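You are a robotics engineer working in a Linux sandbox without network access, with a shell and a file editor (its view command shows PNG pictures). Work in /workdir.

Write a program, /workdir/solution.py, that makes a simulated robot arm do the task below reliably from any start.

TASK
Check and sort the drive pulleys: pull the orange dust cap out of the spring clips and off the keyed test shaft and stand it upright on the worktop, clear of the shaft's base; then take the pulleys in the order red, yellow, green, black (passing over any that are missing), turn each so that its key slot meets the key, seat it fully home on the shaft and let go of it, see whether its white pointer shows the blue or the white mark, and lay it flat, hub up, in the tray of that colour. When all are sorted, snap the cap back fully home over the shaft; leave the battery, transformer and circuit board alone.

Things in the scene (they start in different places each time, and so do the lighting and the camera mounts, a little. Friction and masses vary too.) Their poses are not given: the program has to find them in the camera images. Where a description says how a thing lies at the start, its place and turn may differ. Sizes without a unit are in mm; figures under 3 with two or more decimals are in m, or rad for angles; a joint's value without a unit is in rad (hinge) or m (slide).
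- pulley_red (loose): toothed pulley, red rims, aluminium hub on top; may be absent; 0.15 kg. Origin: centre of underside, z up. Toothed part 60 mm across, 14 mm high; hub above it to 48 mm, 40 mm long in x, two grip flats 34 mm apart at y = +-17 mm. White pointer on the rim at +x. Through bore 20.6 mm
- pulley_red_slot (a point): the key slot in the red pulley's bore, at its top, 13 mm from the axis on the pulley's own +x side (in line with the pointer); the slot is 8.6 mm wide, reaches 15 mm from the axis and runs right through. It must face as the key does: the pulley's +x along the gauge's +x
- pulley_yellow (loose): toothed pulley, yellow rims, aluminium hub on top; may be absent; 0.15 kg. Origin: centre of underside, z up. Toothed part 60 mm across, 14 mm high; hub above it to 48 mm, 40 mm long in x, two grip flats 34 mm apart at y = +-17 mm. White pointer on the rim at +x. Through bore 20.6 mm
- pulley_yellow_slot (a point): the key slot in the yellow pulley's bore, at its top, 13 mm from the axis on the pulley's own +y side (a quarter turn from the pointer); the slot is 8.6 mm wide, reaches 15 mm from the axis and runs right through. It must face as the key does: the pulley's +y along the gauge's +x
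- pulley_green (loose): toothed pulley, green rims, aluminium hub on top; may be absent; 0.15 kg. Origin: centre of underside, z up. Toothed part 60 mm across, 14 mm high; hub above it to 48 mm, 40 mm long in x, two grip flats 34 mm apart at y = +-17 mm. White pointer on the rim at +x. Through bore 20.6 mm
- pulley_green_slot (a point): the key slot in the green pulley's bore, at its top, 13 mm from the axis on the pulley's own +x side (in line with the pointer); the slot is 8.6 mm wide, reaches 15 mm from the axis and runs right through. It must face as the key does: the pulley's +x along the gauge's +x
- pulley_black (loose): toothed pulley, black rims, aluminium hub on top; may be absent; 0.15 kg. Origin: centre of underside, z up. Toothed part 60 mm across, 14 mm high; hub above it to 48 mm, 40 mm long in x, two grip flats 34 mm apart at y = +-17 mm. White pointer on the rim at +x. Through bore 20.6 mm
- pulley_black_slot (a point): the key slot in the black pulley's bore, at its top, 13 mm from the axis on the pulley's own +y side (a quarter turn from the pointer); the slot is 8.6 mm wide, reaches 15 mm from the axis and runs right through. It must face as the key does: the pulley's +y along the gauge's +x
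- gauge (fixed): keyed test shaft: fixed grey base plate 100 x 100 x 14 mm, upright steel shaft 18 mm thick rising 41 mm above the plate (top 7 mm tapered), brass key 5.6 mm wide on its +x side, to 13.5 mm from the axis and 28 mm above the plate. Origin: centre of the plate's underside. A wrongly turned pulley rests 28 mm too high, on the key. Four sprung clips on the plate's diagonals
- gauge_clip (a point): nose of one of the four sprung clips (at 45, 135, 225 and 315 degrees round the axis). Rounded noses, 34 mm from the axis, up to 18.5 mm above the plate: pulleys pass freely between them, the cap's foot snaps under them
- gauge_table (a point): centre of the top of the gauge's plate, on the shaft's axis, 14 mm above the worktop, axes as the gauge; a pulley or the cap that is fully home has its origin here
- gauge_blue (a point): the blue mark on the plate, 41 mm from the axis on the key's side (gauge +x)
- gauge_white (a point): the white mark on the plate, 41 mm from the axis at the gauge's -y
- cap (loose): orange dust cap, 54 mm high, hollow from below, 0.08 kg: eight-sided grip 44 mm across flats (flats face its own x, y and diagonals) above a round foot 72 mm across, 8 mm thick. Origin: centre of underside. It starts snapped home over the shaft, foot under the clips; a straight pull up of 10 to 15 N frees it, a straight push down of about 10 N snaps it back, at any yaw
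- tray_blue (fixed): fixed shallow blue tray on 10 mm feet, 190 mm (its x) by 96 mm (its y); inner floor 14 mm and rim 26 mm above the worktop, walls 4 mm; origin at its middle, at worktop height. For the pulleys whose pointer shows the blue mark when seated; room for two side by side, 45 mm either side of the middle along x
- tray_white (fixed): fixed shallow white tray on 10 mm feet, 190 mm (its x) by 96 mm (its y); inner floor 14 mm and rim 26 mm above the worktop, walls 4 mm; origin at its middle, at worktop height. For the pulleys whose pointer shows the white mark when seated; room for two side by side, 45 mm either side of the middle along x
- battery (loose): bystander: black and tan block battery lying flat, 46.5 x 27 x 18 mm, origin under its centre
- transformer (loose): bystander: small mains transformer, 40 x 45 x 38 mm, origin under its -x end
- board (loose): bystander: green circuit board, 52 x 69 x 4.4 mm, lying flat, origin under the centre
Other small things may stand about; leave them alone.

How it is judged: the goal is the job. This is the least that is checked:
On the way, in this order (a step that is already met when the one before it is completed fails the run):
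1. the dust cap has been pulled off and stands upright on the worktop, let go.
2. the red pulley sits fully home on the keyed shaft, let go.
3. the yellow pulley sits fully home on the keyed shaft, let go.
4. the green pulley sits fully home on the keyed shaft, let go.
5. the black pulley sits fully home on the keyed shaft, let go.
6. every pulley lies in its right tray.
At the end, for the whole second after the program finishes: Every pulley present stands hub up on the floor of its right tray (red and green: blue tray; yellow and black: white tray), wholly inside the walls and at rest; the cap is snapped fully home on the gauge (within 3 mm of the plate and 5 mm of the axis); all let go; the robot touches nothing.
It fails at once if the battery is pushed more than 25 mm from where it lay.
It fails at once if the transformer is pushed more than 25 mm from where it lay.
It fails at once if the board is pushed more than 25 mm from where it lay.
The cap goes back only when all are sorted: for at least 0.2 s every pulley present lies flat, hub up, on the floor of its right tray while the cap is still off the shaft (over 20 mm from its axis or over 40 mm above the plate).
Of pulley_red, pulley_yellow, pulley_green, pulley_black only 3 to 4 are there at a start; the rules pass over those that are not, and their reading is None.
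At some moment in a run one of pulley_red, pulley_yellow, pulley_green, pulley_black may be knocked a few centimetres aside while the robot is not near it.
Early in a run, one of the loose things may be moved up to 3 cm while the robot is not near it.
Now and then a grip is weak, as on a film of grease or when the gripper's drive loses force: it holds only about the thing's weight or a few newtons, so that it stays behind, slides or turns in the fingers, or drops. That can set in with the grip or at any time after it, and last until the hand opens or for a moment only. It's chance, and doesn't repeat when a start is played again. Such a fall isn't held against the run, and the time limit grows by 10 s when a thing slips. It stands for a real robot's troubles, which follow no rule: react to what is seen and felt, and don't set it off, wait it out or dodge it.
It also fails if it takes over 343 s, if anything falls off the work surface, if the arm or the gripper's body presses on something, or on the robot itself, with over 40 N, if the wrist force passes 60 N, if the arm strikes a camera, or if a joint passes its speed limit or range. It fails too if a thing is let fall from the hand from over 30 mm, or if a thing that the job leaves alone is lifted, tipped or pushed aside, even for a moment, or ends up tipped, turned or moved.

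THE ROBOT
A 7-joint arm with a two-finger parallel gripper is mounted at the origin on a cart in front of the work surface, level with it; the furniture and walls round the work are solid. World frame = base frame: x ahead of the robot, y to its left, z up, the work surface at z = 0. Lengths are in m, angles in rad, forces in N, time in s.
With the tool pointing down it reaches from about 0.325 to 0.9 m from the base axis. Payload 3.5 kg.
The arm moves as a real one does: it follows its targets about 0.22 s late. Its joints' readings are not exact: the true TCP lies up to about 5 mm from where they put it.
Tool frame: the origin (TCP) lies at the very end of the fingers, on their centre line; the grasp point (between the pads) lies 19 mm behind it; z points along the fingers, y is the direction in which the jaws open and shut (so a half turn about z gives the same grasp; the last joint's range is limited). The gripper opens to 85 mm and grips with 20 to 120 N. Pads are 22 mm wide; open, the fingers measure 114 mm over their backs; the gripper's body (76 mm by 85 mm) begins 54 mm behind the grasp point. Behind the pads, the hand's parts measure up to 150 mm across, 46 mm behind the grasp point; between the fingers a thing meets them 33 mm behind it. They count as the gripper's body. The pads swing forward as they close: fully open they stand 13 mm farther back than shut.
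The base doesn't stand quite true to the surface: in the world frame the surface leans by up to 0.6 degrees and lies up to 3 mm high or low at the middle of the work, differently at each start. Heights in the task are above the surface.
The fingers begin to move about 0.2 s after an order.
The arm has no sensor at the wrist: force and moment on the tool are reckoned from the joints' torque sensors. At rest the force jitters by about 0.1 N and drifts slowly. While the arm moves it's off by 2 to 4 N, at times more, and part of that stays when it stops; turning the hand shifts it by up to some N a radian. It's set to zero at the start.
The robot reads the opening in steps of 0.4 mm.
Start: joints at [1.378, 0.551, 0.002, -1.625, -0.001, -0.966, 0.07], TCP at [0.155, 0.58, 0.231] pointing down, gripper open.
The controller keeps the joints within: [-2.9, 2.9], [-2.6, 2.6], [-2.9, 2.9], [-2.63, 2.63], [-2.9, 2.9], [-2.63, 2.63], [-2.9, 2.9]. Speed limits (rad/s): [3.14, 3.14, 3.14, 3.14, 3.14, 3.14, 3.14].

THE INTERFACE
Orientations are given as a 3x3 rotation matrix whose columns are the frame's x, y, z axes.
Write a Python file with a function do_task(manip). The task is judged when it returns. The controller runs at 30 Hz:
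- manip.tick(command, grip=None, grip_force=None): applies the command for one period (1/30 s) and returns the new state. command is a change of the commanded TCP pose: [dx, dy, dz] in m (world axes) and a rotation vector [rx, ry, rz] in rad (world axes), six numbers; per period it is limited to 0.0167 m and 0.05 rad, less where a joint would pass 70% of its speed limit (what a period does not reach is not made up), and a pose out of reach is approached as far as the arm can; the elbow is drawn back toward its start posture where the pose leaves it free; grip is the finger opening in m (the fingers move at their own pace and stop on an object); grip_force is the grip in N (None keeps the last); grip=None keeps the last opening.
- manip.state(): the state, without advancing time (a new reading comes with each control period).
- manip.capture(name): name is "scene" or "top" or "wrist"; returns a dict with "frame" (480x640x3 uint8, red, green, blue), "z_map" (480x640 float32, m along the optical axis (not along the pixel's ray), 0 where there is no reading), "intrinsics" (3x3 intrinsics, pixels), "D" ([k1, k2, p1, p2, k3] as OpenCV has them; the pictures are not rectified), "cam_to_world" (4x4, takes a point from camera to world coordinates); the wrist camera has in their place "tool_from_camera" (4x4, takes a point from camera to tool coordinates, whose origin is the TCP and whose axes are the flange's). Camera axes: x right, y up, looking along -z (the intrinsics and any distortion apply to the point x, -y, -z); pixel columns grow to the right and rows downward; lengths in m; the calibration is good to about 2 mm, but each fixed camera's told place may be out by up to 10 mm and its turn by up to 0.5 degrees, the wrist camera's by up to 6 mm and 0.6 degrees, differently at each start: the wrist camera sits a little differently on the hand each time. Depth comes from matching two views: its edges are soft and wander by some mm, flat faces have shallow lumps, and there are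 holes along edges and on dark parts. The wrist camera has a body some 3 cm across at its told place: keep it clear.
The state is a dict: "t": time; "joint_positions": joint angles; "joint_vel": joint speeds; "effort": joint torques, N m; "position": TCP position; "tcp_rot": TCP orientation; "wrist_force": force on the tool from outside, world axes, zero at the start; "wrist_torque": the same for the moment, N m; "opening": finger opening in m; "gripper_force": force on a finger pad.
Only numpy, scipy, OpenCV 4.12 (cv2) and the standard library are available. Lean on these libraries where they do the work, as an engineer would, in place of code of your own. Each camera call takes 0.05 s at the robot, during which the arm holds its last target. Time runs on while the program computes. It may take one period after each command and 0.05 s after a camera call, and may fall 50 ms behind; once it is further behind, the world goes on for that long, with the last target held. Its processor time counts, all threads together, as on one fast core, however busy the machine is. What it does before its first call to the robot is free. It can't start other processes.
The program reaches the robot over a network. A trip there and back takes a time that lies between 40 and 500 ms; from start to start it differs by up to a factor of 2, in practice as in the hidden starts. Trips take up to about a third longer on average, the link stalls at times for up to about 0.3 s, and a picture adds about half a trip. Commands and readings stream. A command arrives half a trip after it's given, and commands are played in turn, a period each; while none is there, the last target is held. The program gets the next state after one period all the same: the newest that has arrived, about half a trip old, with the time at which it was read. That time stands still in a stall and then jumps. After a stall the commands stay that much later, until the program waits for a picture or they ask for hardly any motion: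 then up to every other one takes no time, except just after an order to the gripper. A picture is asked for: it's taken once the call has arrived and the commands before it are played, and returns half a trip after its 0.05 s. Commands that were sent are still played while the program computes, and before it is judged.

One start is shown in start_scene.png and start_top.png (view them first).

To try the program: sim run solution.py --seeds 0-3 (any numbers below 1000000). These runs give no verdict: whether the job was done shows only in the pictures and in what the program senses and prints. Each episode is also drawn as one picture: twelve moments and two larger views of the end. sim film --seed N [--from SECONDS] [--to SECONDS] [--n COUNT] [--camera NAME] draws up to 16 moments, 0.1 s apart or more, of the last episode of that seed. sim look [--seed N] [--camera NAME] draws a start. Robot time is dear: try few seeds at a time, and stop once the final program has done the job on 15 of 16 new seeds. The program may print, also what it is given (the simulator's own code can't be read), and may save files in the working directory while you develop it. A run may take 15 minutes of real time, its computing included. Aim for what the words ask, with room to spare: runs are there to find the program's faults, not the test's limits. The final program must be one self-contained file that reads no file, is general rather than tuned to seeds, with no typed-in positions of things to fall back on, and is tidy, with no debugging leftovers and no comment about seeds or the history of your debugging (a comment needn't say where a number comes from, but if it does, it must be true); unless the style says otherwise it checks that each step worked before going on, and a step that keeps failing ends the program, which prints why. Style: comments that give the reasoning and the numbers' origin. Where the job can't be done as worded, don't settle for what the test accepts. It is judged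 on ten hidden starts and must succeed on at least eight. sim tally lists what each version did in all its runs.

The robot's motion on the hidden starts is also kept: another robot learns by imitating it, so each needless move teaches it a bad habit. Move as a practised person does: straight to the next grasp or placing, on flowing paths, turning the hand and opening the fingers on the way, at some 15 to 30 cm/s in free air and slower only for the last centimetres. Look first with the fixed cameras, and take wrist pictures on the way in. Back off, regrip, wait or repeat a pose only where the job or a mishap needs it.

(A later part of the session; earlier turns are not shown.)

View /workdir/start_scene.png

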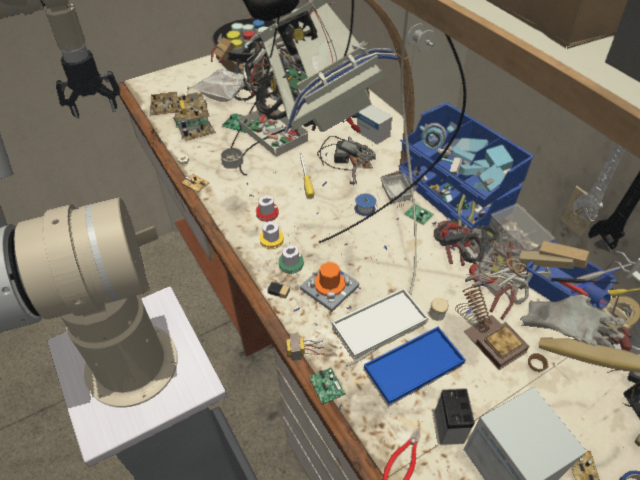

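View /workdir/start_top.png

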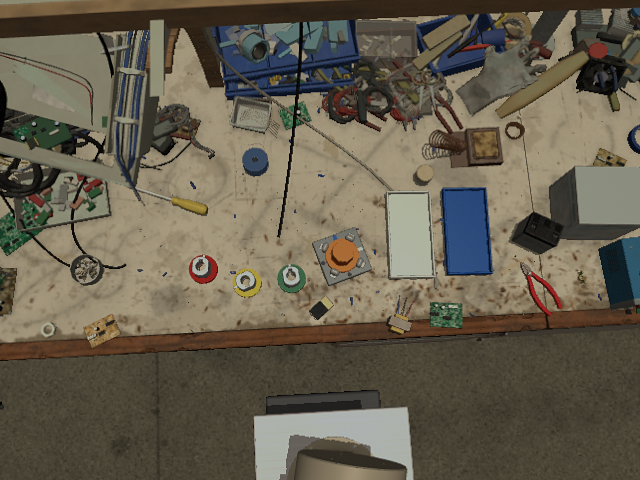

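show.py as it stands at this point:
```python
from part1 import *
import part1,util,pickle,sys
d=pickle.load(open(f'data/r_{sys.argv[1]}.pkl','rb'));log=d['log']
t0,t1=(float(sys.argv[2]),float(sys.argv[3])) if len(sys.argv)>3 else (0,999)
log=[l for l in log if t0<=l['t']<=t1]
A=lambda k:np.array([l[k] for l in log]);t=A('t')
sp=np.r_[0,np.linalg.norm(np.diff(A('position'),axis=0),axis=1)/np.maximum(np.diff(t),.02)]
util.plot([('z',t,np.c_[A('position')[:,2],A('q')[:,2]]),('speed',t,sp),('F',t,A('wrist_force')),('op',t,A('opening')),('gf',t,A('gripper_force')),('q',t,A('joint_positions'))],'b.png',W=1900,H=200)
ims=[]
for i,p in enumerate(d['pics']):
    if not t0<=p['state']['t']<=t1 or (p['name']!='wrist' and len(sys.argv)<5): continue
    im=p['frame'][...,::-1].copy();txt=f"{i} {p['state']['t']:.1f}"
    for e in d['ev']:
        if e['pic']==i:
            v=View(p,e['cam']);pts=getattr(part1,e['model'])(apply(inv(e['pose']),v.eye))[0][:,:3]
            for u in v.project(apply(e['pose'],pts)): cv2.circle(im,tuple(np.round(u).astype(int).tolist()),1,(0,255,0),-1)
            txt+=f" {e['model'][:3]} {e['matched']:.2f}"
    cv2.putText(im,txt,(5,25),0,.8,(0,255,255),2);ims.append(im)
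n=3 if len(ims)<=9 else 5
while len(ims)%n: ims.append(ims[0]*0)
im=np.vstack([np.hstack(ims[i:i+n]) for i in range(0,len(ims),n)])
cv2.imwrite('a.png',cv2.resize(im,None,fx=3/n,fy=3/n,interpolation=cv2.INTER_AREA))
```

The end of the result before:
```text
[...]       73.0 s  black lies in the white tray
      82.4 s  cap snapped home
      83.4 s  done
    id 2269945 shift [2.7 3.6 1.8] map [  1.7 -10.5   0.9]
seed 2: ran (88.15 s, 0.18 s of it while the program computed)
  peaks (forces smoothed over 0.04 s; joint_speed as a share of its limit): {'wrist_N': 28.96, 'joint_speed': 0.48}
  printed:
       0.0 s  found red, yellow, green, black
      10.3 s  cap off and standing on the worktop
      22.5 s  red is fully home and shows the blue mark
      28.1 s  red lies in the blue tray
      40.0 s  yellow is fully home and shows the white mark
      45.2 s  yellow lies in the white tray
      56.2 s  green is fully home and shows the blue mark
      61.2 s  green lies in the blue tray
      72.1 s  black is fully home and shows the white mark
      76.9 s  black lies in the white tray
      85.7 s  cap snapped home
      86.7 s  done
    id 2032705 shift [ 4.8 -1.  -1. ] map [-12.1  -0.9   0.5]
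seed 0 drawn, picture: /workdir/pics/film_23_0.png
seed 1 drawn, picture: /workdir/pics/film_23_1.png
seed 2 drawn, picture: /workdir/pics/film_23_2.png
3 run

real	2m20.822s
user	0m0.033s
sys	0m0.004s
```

```bash
cd /workdir; python3 show.py 2213088; cp a.png a0.png; cp b.png b0.png; python3 show.py 2032705; sleep 60; cat j.txt
```

View /workdir/a0.png

View /workdir/b0.png

View /workdir/b.png

```text
seed 4: ran (94.11 s, 0.23 s of it while the program computed)
  peaks (forces smoothed over 0.04 s; joint_speed as a share of its limit): {'wrist_N': 35.9, 'joint_speed': 0.38}
  printed:
       0.0 s  found red, yellow, green
      12.2 s  cap off and standing on the worktop
      21.7 s  checking red: it met something 39 mm too high
      26.4 s  red is fully home and shows the blue mark
      32.0 s  red lies in the blue tray
      43.5 s  checking yellow: it met something 22 mm too high
      48.6 s  yellow is fully home and shows the white mark
      50.3 s  sorting yellow: it slipped out of the fingers
      58.3 s  yellow lies in the white tray
      70.5 s  green is fully home and shows the blue mark
      76.0 s  green lies in the blue tray
      82.2 s  putting back cap: it slipped out of the fingers
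      91.5 s  cap snapped home
      92.5 s  done
    id 2267571 shift [-0.9 -0.5 -4. ] map [5.4 0.9 5. ]
seed 4 drawn, picture: /workdir/pics/film_20_4.png
1 run
```

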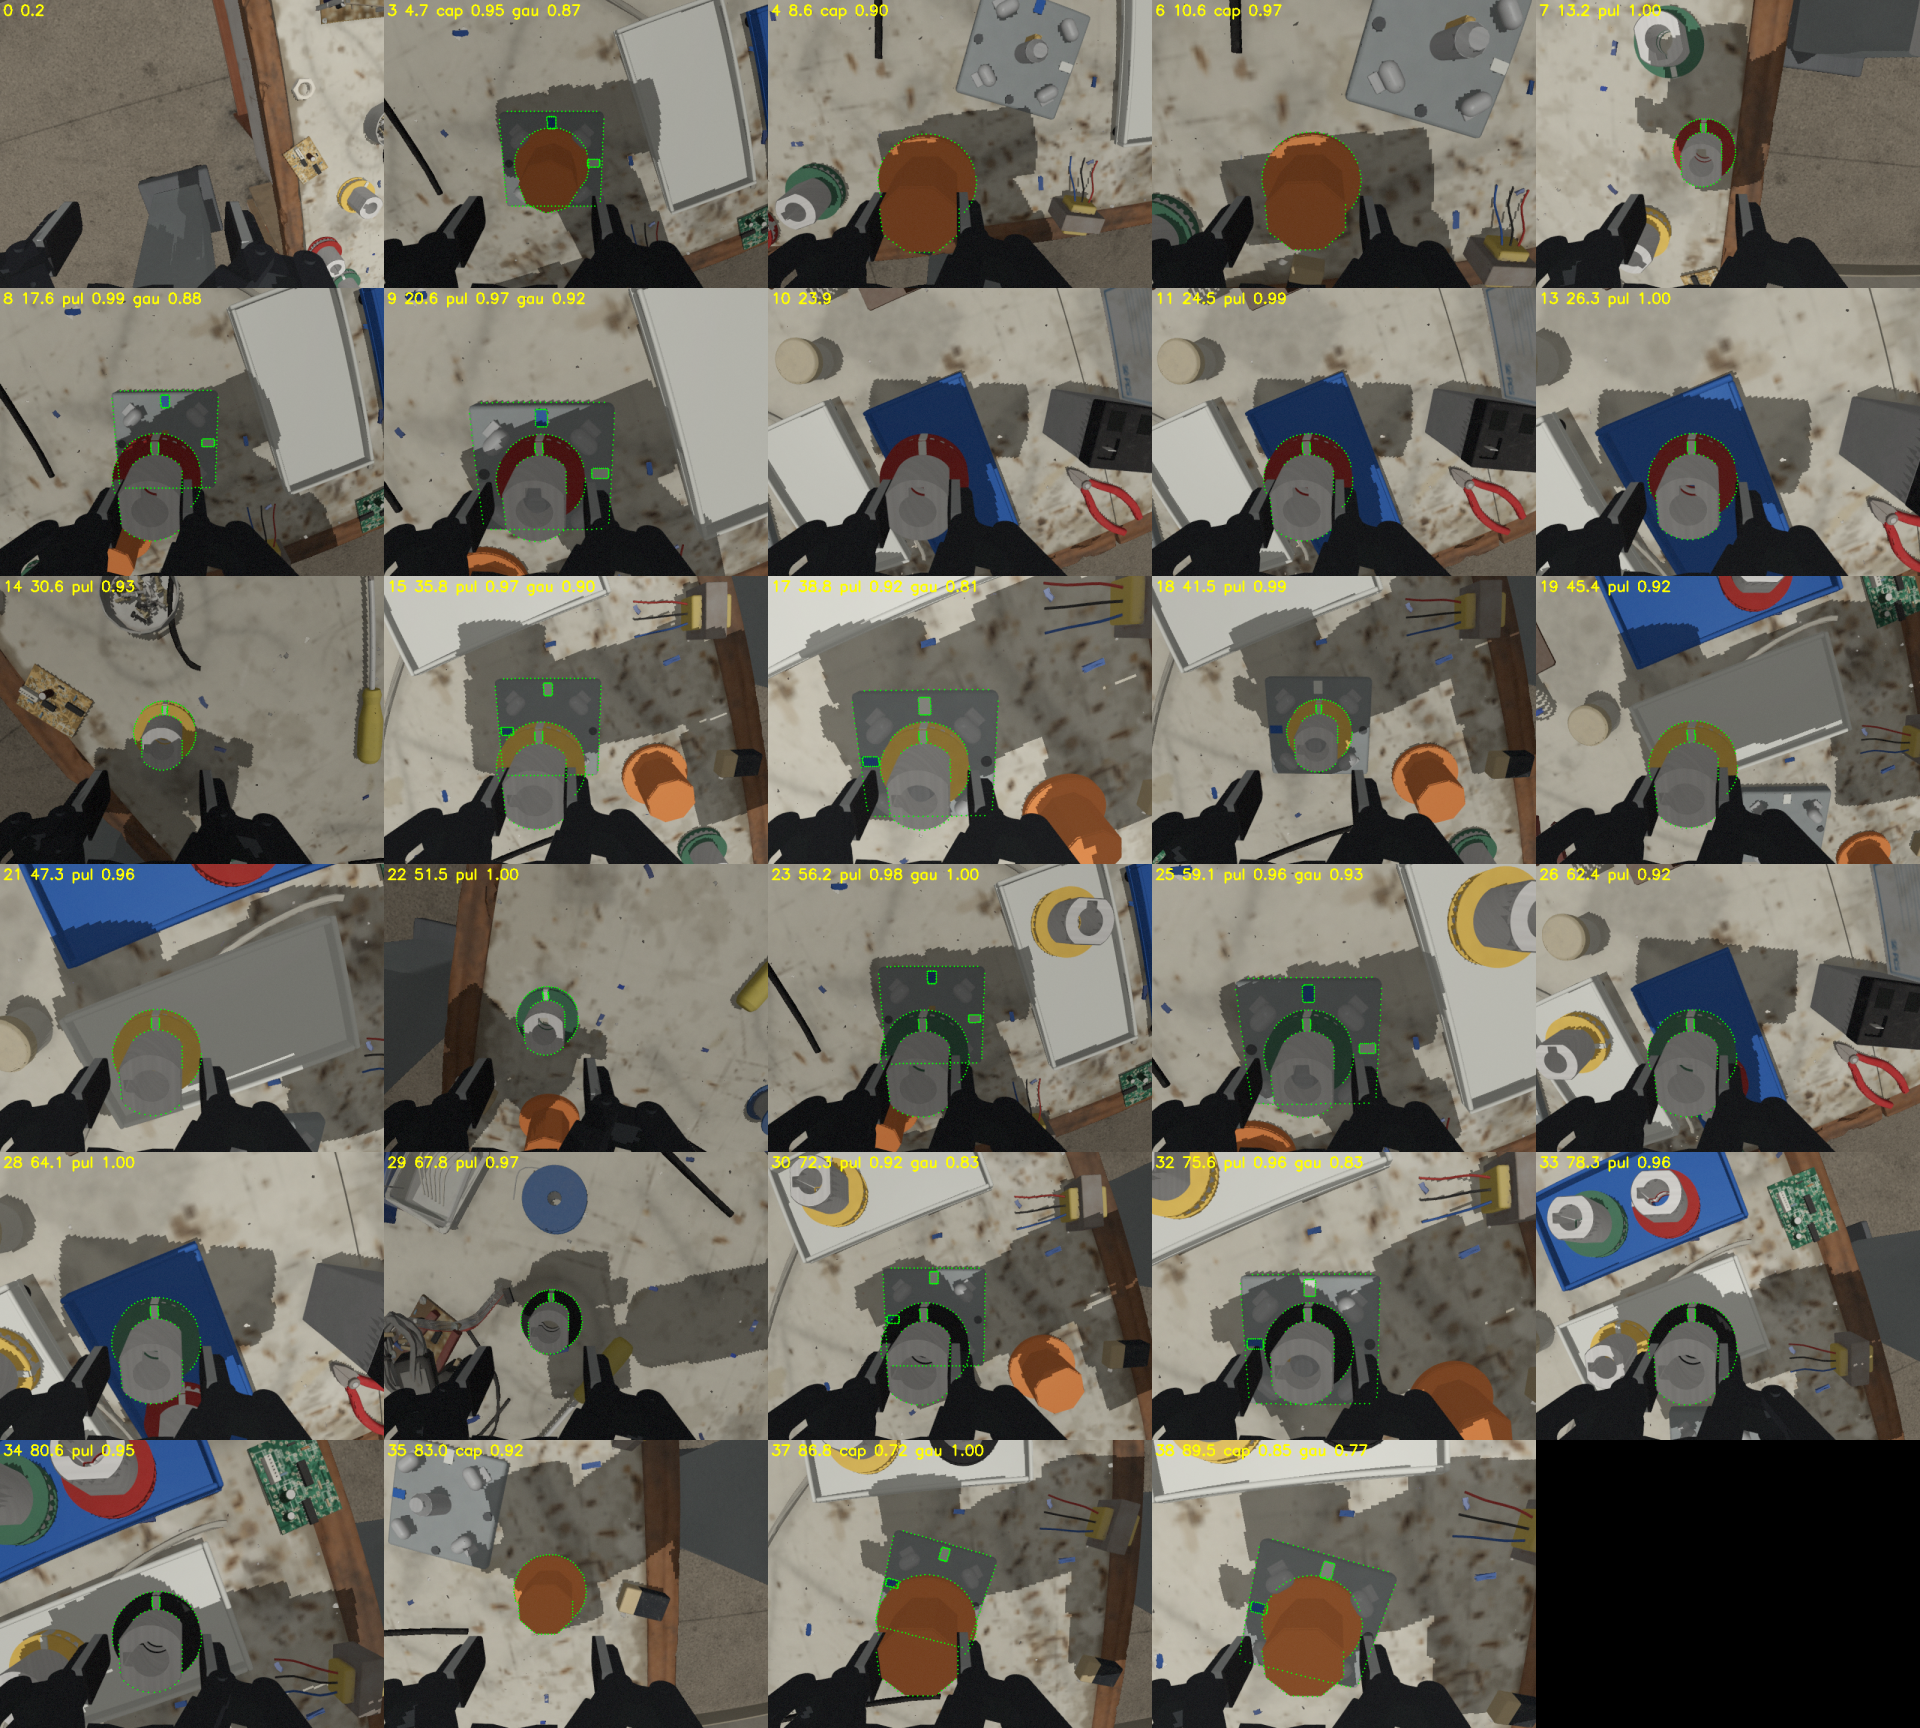

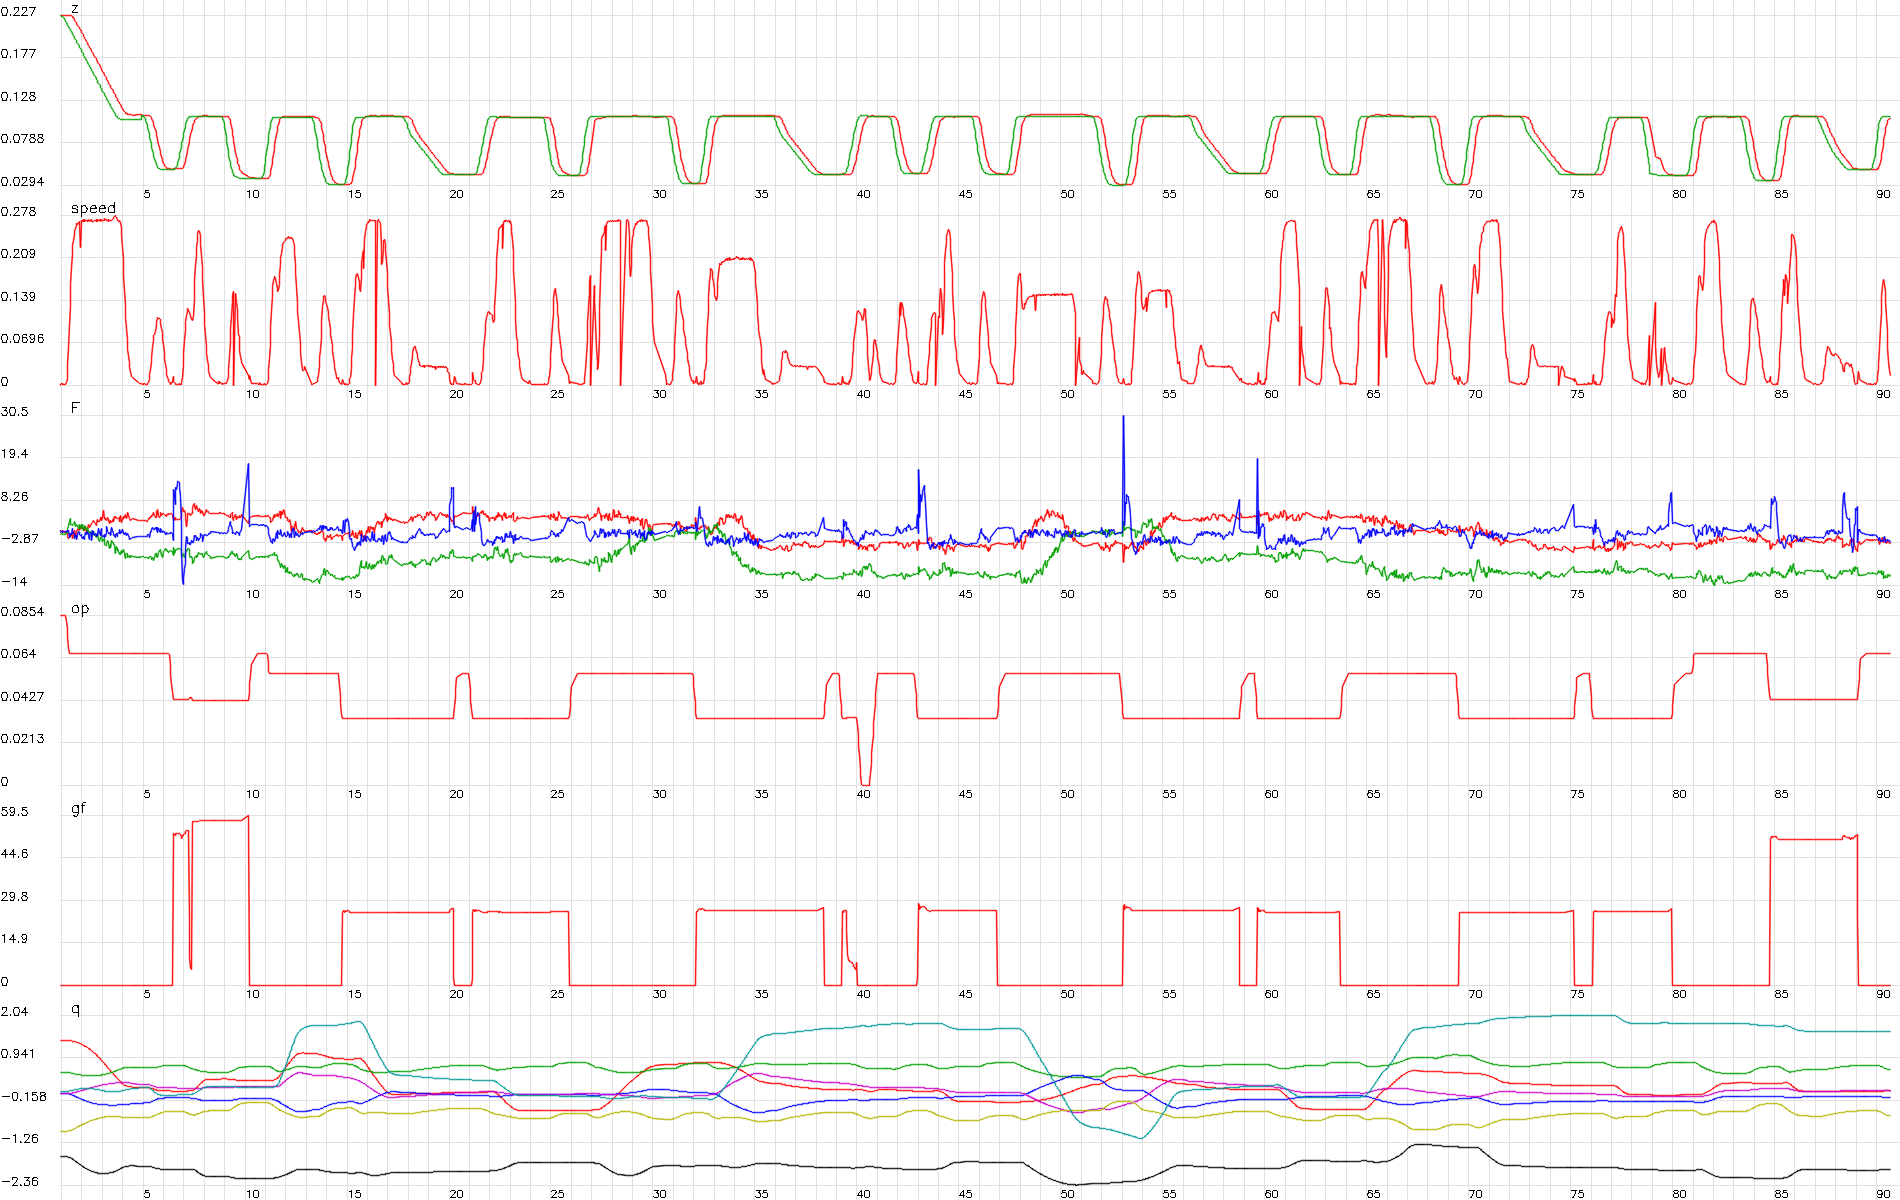

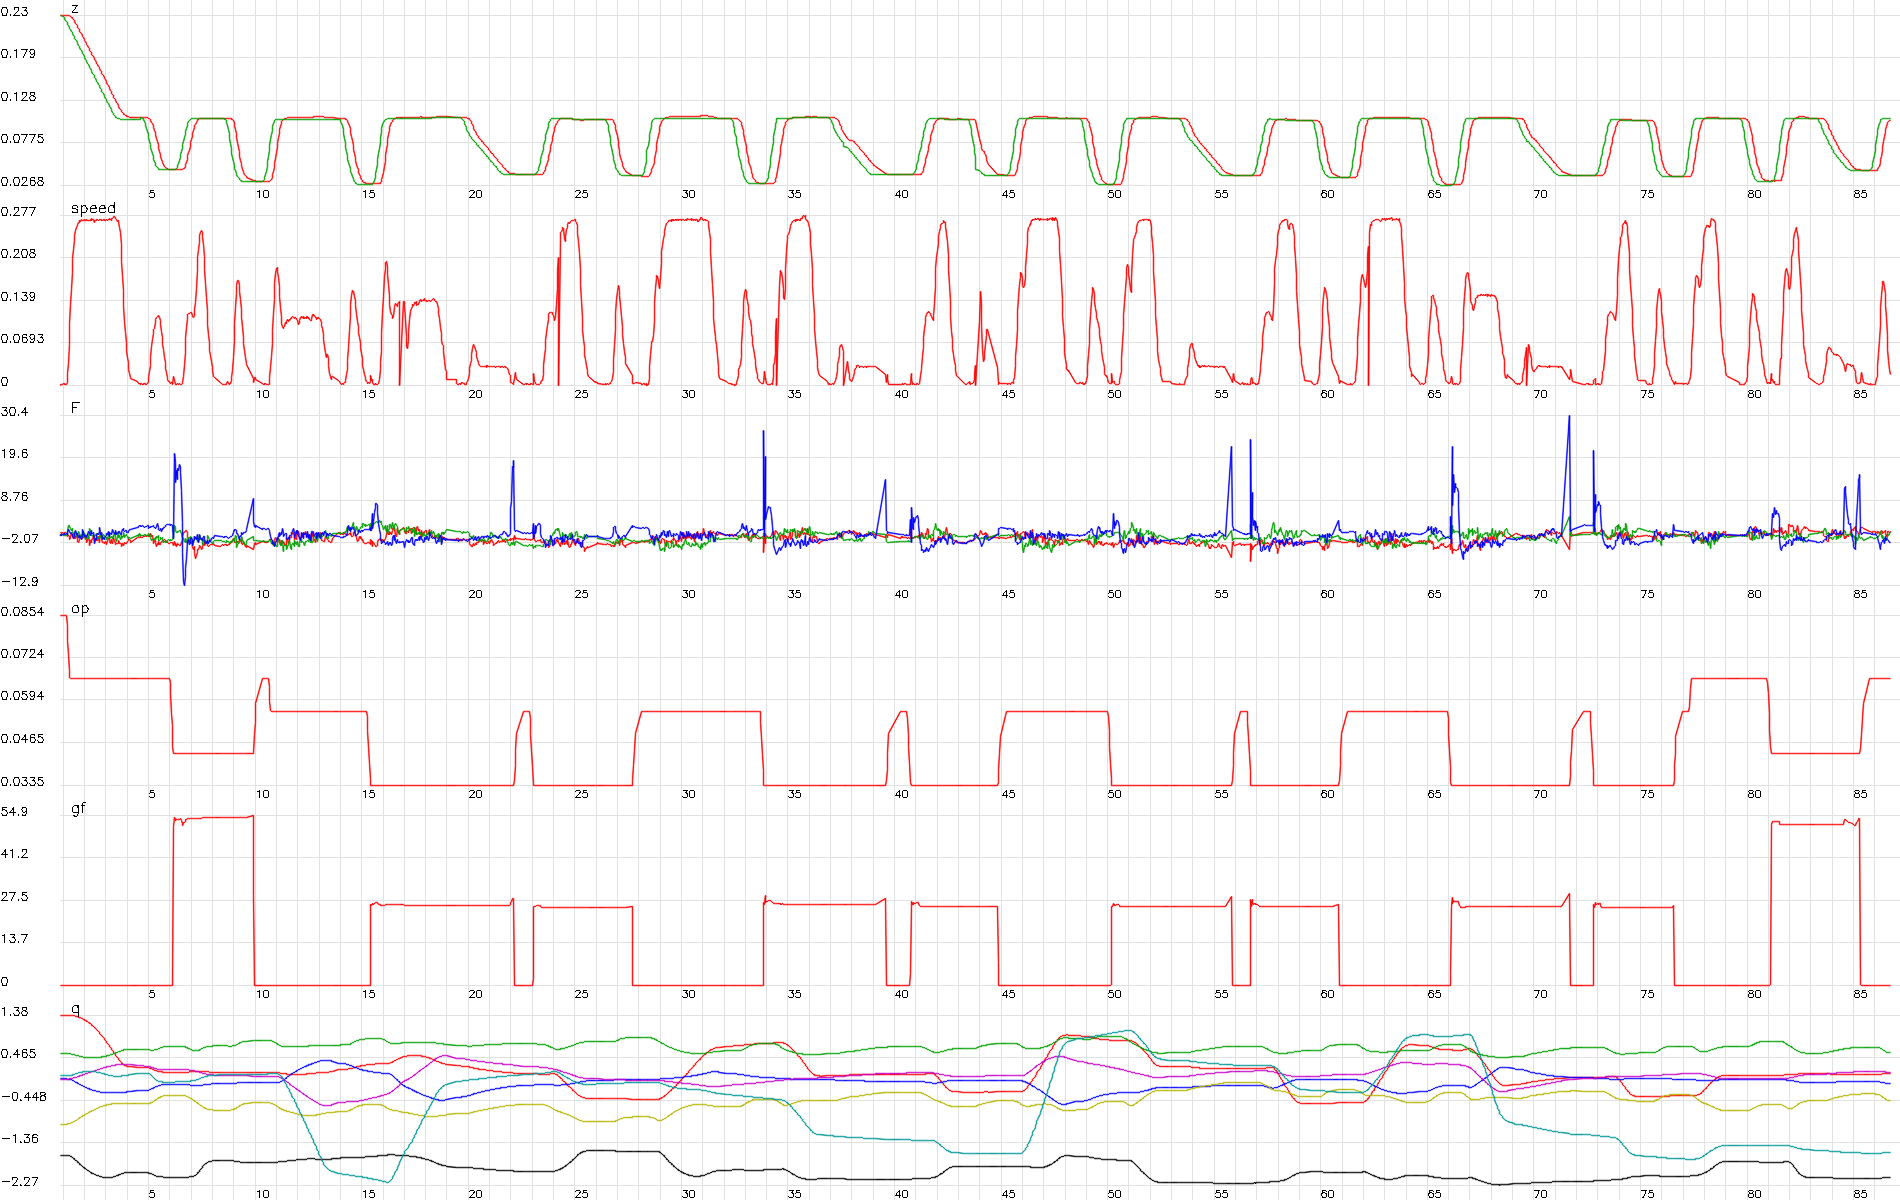

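```bash
cd /workdir; python3 - <<'E'
import pickle,numpy as np
for k,a,b in(('2213088',6.7,7.5),('2213088',38.9,40.3),('2267571',48.8,50.4),('2267571',80.3,82.3),('2267571',20.9,22.2)):
    log=pickle.load(open(f'data/r_{k}.pkl','rb'))['log'];print(k)
    for l in log[::2]:
        if a<l['t']<b: print('  %.2f z %.1f cmd %.1f op %.1f gf %.1f Fz %.1f'%(l['t'],l['position'][2]*1e3,l['q'][2]*1e3,l['opening']*1e3,l['gripper_force'],l['wrist_force'][2]))
E
cat solution.py - > gt.py <<'E'
def do_task(m):
    j=Job(m);j.survey();j.approach('red');j.close_on=lambda n:None;j.take('red');a=j.arm
    for g in(.034,.0335,.033,.032,.030,0,.033,.0335,.056,.033):
        a.order={'grip':g,'grip_force':20.};a.wait(.8);print(g,a.state['opening'],a.state['gripper_force'],a.state['wrist_force'].round(1))
E
sim run gt.py --seeds 5
```

```text
2213088
  6.72 z 48.1 cmd 58.1 op 43.1 gf 53.1 Fz 13.1
  6.79 z 48.1 cmd 65.5 op 43.1 gf 53.1 Fz 11.8
  6.87 z 48.2 cmd 73.4 op 43.1 gf 51.9 Fz 2.5
  6.93 z 48.5 cmd 81.4 op 43.1 gf 52.3 Fz -12.5
  7.00 z 50.9 cmd 89.4 op 43.1 gf 52.7 Fz -12.2
  7.07 z 56.4 cmd 96.9 op 43.1 gf 53.2 Fz -8.5
  7.12 z 62.8 cmd 102.9 op 43.1 gf 54.0 Fz -1.3
  7.19 z 70.8 cmd 106.6 op 43.1 gf 53.9 Fz -3.0
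  7.27 z 79.8 cmd 108.2 op 43.4 gf 22.7 Fz -2.9
  7.33 z 87.5 cmd 108.6 op 43.8 gf 6.3 Fz -3.3
  7.40 z 94.5 cmd 108.7 op 42.7 gf 57.4 Fz -2.5
  7.47 z 100.3 cmd 108.8 op 42.7 gf 57.4 Fz -2.9
2213088
  38.96 z 42.0 cmd 42.0 op 55.9 gf 0.0 Fz 0.3
  39.03 z 41.9 cmd 42.0 op 55.9 gf 0.0 Fz 0.1
  39.10 z 41.9 cmd 42.0 op 55.9 gf 0.0 Fz 0.4
  39.16 z 41.9 cmd 42.0 op 50.0 gf 0.0 Fz 0.0
  39.23 z 41.9 cmd 42.0 op 40.1 gf 0.0 Fz 0.1
  39.30 z 42.2 cmd 42.0 op 33.5 gf 25.6 Fz -1.8
  39.36 z 42.1 cmd 42.2 op 33.5 gf 26.2 Fz 3.3
  39.43 z 42.1 cmd 43.5 op 33.5 gf 26.0 Fz 2.8
  39.50 z 42.1 cmd 46.9 op 33.9 gf 19.3 Fz 0.3
  39.57 z 42.0 cmd 52.6 op 33.9 gf 8.9 Fz 0.8
  39.63 z 42.0 cmd 60.0 op 33.9 gf 8.4 Fz 0.3
  39.68 z 42.2 cmd 68.0 op 33.9 gf 8.2 Fz -0.5
  39.77 z 44.0 cmd 76.0 op 33.9 gf 7.7 Fz -1.4
  39.83 z 47.0 cmd 84.0 op 33.9 gf 7.0 Fz -2.1
  39.89 z 52.0 cmd 91.9 op 33.9 gf 6.2 Fz -2.3
  39.96 z 58.5 cmd 99.0 op 33.9 gf 6.4 Fz -3.2
  40.03 z 67.1 cmd 104.4 op 30.2 gf 0.0 Fz -2.9
  40.10 z 75.2 cmd 107.6 op 19.5 gf 0.0 Fz -3.0
  40.17 z 83.0 cmd 109.7 op 8.5 gf 0.0 Fz -1.9
  40.23 z 90.6 cmd 110.6 op 0.4 gf 0.0 Fz -2.1
  40.29 z 96.4 cmd 110.6 op 0.0 gf 0.0 Fz -0.8
2267571
  48.81 z 44.4 cmd 44.9 op 55.9 gf 0.0 Fz 0.3
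  48.87 z 44.5 cmd 44.9 op 55.9 gf 0.0 Fz 0.1
  48.93 z 44.6 cmd 44.9 op 55.9 gf 0.0 Fz 0.2
  49.01 z 44.7 cmd 44.9 op 55.9 gf 0.0 Fz 0.4
  49.08 z 44.7 cmd 44.9 op 55.9 gf 0.0 Fz 0.0
  49.13 z 44.7 cmd 44.9 op 50.0 gf 0.0 Fz 0.2
  49.20 z 44.8 cmd 44.9 op 40.1 gf 0.0 Fz 0.1
  49.27 z 45.1 cmd 44.9 op 33.5 gf 25.6 Fz -0.7
  49.34 z 45.0 cmd 45.1 op 33.5 gf 26.8 Fz 4.0
  49.41 z 45.0 cmd 46.4 op 33.5 gf 24.6 Fz 3.2
  49.48 z 44.9 cmd 49.8 op 33.5 gf 26.6 Fz 2.9
  49.53 z 44.8 cmd 55.5 op 33.9 gf 13.2 Fz 1.7
  49.60 z 44.8 cmd 62.9 op 33.9 gf 12.2 Fz 1.8
  49.67 z 44.8 cmd 70.9 op 33.9 gf 12.1 Fz 1.2
  49.74 z 44.9 cmd 78.9 op 33.9 gf 12.0 Fz 0.7
  49.81 z 45.3 cmd 86.9 op 33.9 gf 11.6 Fz -0.8
  49.88 z 47.3 cmd 94.7 op 33.9 gf 11.0 Fz -1.3
  49.94 z 51.3 cmd 101.6 op 33.9 gf 9.6 Fz -2.3
  50.01 z 57.2 cmd 106.5 op 33.9 gf 7.7 Fz -2.1
  50.06 z 62.5 cmd 109.1 op 33.5 gf 9.8 Fz -2.4
  50.13 z 71.3 cmd 109.9 op 25.0 gf 0.0 Fz -1.8
  50.20 z 79.2 cmd 110.3 op 14.4 gf 0.0 Fz -1.4
  50.27 z 86.9 cmd 110.5 op 3.3 gf 0.0 Fz -1.8
  50.33 z 94.2 cmd 110.6 op 0.0 gf 0.0 Fz -2.0
2267571
  80.38 z 80.4 cmd 36.7 op 65.9 gf 0.0 Fz 2.1
  80.44 z 71.0 cmd 35.2 op 65.9 gf 0.0 Fz 0.7
  80.51 z 62.9 cmd 34.6 op 65.9 gf 0.0 Fz 1.6
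  80.58 z 55.2 cmd 34.5 op 65.9 gf 0.0 Fz 1.9
  80.65 z 49.2 cmd 34.5 op 65.9 gf 0.0 Fz 1.4
  80.71 z 44.8 cmd 34.5 op 65.9 gf 0.0 Fz 1.2
  80.78 z 40.9 cmd 34.5 op 65.9 gf 0.0 Fz 1.0
  80.85 z 37.9 cmd 34.5 op 65.9 gf 0.0 Fz -0.1
  80.92 z 36.5 cmd 34.5 op 65.9 gf 0.0 Fz 0.4
  80.97 z 35.9 cmd 34.5 op 65.9 gf 0.0 Fz 0.8
  81.04 z 35.5 cmd 34.5 op 65.9 gf 0.0 Fz 1.1
  81.11 z 35.4 cmd 34.5 op 57.8 gf 0.0 Fz 1.1
  81.17 z 35.1 cmd 34.5 op 47.8 gf 0.0 Fz 0.9
  81.25 z 35.7 cmd 34.6 op 43.1 gf 51.9 Fz 0.9
  81.31 z 35.3 cmd 35.6 op 43.1 gf 52.4 Fz 3.5
  81.38 z 35.3 cmd 39.4 op 43.1 gf 52.6 Fz 5.9
  81.45 z 35.3 cmd 47.0 op 43.1 gf 52.8 Fz 6.0
  81.52 z 34.8 cmd 58.2 op 43.8 gf 9.6 Fz 1.2
  81.58 z 34.4 cmd 71.2 op 43.8 gf 2.8 Fz 1.0
  81.65 z 34.3 cmd 84.3 op 43.8 gf 2.4 Fz 0.8
  81.70 z 34.4 cmd 95.9 op 43.8 gf 2.4 Fz 0.8
  81.78 z 36.0 cmd 104.2 op 43.8 gf 2.2 Fz -0.3
  81.85 z 41.1 cmd 108.6 op 43.8 gf 1.9 Fz -2.6
  81.91 z 48.4 cmd 110.0 op 43.8 gf 1.4 Fz -2.0
  81.98 z 61.1 cmd 110.3 op 40.5 gf 0.0 Fz -1.2
  82.03 z 70.5 cmd 110.4 op 32.4 gf 0.0 Fz -1.8
  82.11 z 84.4 cmd 110.4 op 20.6 gf 0.0 Fz -1.1
  82.18 z 95.9 cmd 110.5 op 8.5 gf 0.0 Fz -0.4
  82.24 z 102.5 cmd 110.5 op 0.4 gf 0.0 Fz 1.1
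2267571
  20.93 z 110.1 cmd 89.5 op 33.5 gf 25.4 Fz -1.9
  20.98 z 109.4 cmd 87.3 op 33.5 gf 25.4 Fz -1.4
  21.06 z 107.4 cmd 85.3 op 33.5 gf 25.4 Fz -0.5
  21.13 z 103.6 cmd 83.3 op 33.5 gf 25.4 Fz 0.2
  21.18 z 100.5 cmd 81.3 op 33.5 gf 25.4 Fz 0.7
  21.27 z 95.2 cmd 79.3 op 33.5 gf 25.4 Fz -0.3
  21.33 z 91.8 cmd 77.3 op 33.5 gf 25.4 Fz -0.6
  21.38 z 89.8 cmd 75.3 op 33.5 gf 25.4 Fz -0.9
  21.47 z 87.4 cmd 73.3 op 33.5 gf 25.4 Fz -0.6
  21.53 z 85.7 cmd 71.3 op 33.5 gf 25.4 Fz -0.4
  21.60 z 83.6 cmd 69.3 op 33.5 gf 26.5 Fz 8.1
  21.66 z 83.3 cmd 84.6 op 33.5 gf 27.7 Fz 19.0
  21.73 z 82.7 cmd 84.9 op 33.5 gf 29.0 Fz 29.1
  21.80 z 81.7 cmd 87.1 op 33.5 gf 29.9 Fz 33.2
  21.86 z 80.7 cmd 92.3 op 33.5 gf 30.5 Fz 34.8
  21.93 z 79.2 cmd 99.5 op 33.5 gf 31.4 Fz 37.3
  22.00 z 78.8 cmd 105.9 op 33.5 gf 30.8 Fz 29.3
  22.07 z 78.9 cmd 109.3 op 33.5 gf 26.9 Fz -1.8
  22.13 z 80.2 cmd 110.2 op 33.5 gf 26.9 Fz -2.4
seed 5: stopped at 4.43 s: the program stopped with an error, or used up its computing time (4.43 s, 0.09 s of it while the program computed)
  peaks (forces smoothed over 0.04 s; joint_speed as a share of its limit): {'wrist_N': 1.21, 'joint_speed': 0.16}
  printed:
    Traceback (most recent call last):
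      File "/workdir/gt.py", line 1191, in do_task
        j=Job(m);j.survey();j.approach('red');j.close_on=lambda n:None;j.take('red');a=j.arm
                            ~~~~~~~~~~^^^^^^^
      File "/workdir/gt.py", line 957, in approach
        self.anchor(view, pose)
        ~~~~~~~~~~~^^^^^^^^^^^^
      File "/workdir/gt.py", line 827, in anchor
        gauge = self.measure_gauge(view, turn_to_marks(view, cap[:3, 3]))
      File "/workdir/gt.py", line 837, in measure_gauge
        raise Mishap("the gauge could not be made out")
    program.Mishap: the gauge could not be made out
       0.0 s  found red, yellow, green, black
seed 5 drawn, picture: /workdir/pics/film_24_5.png
1 run
```

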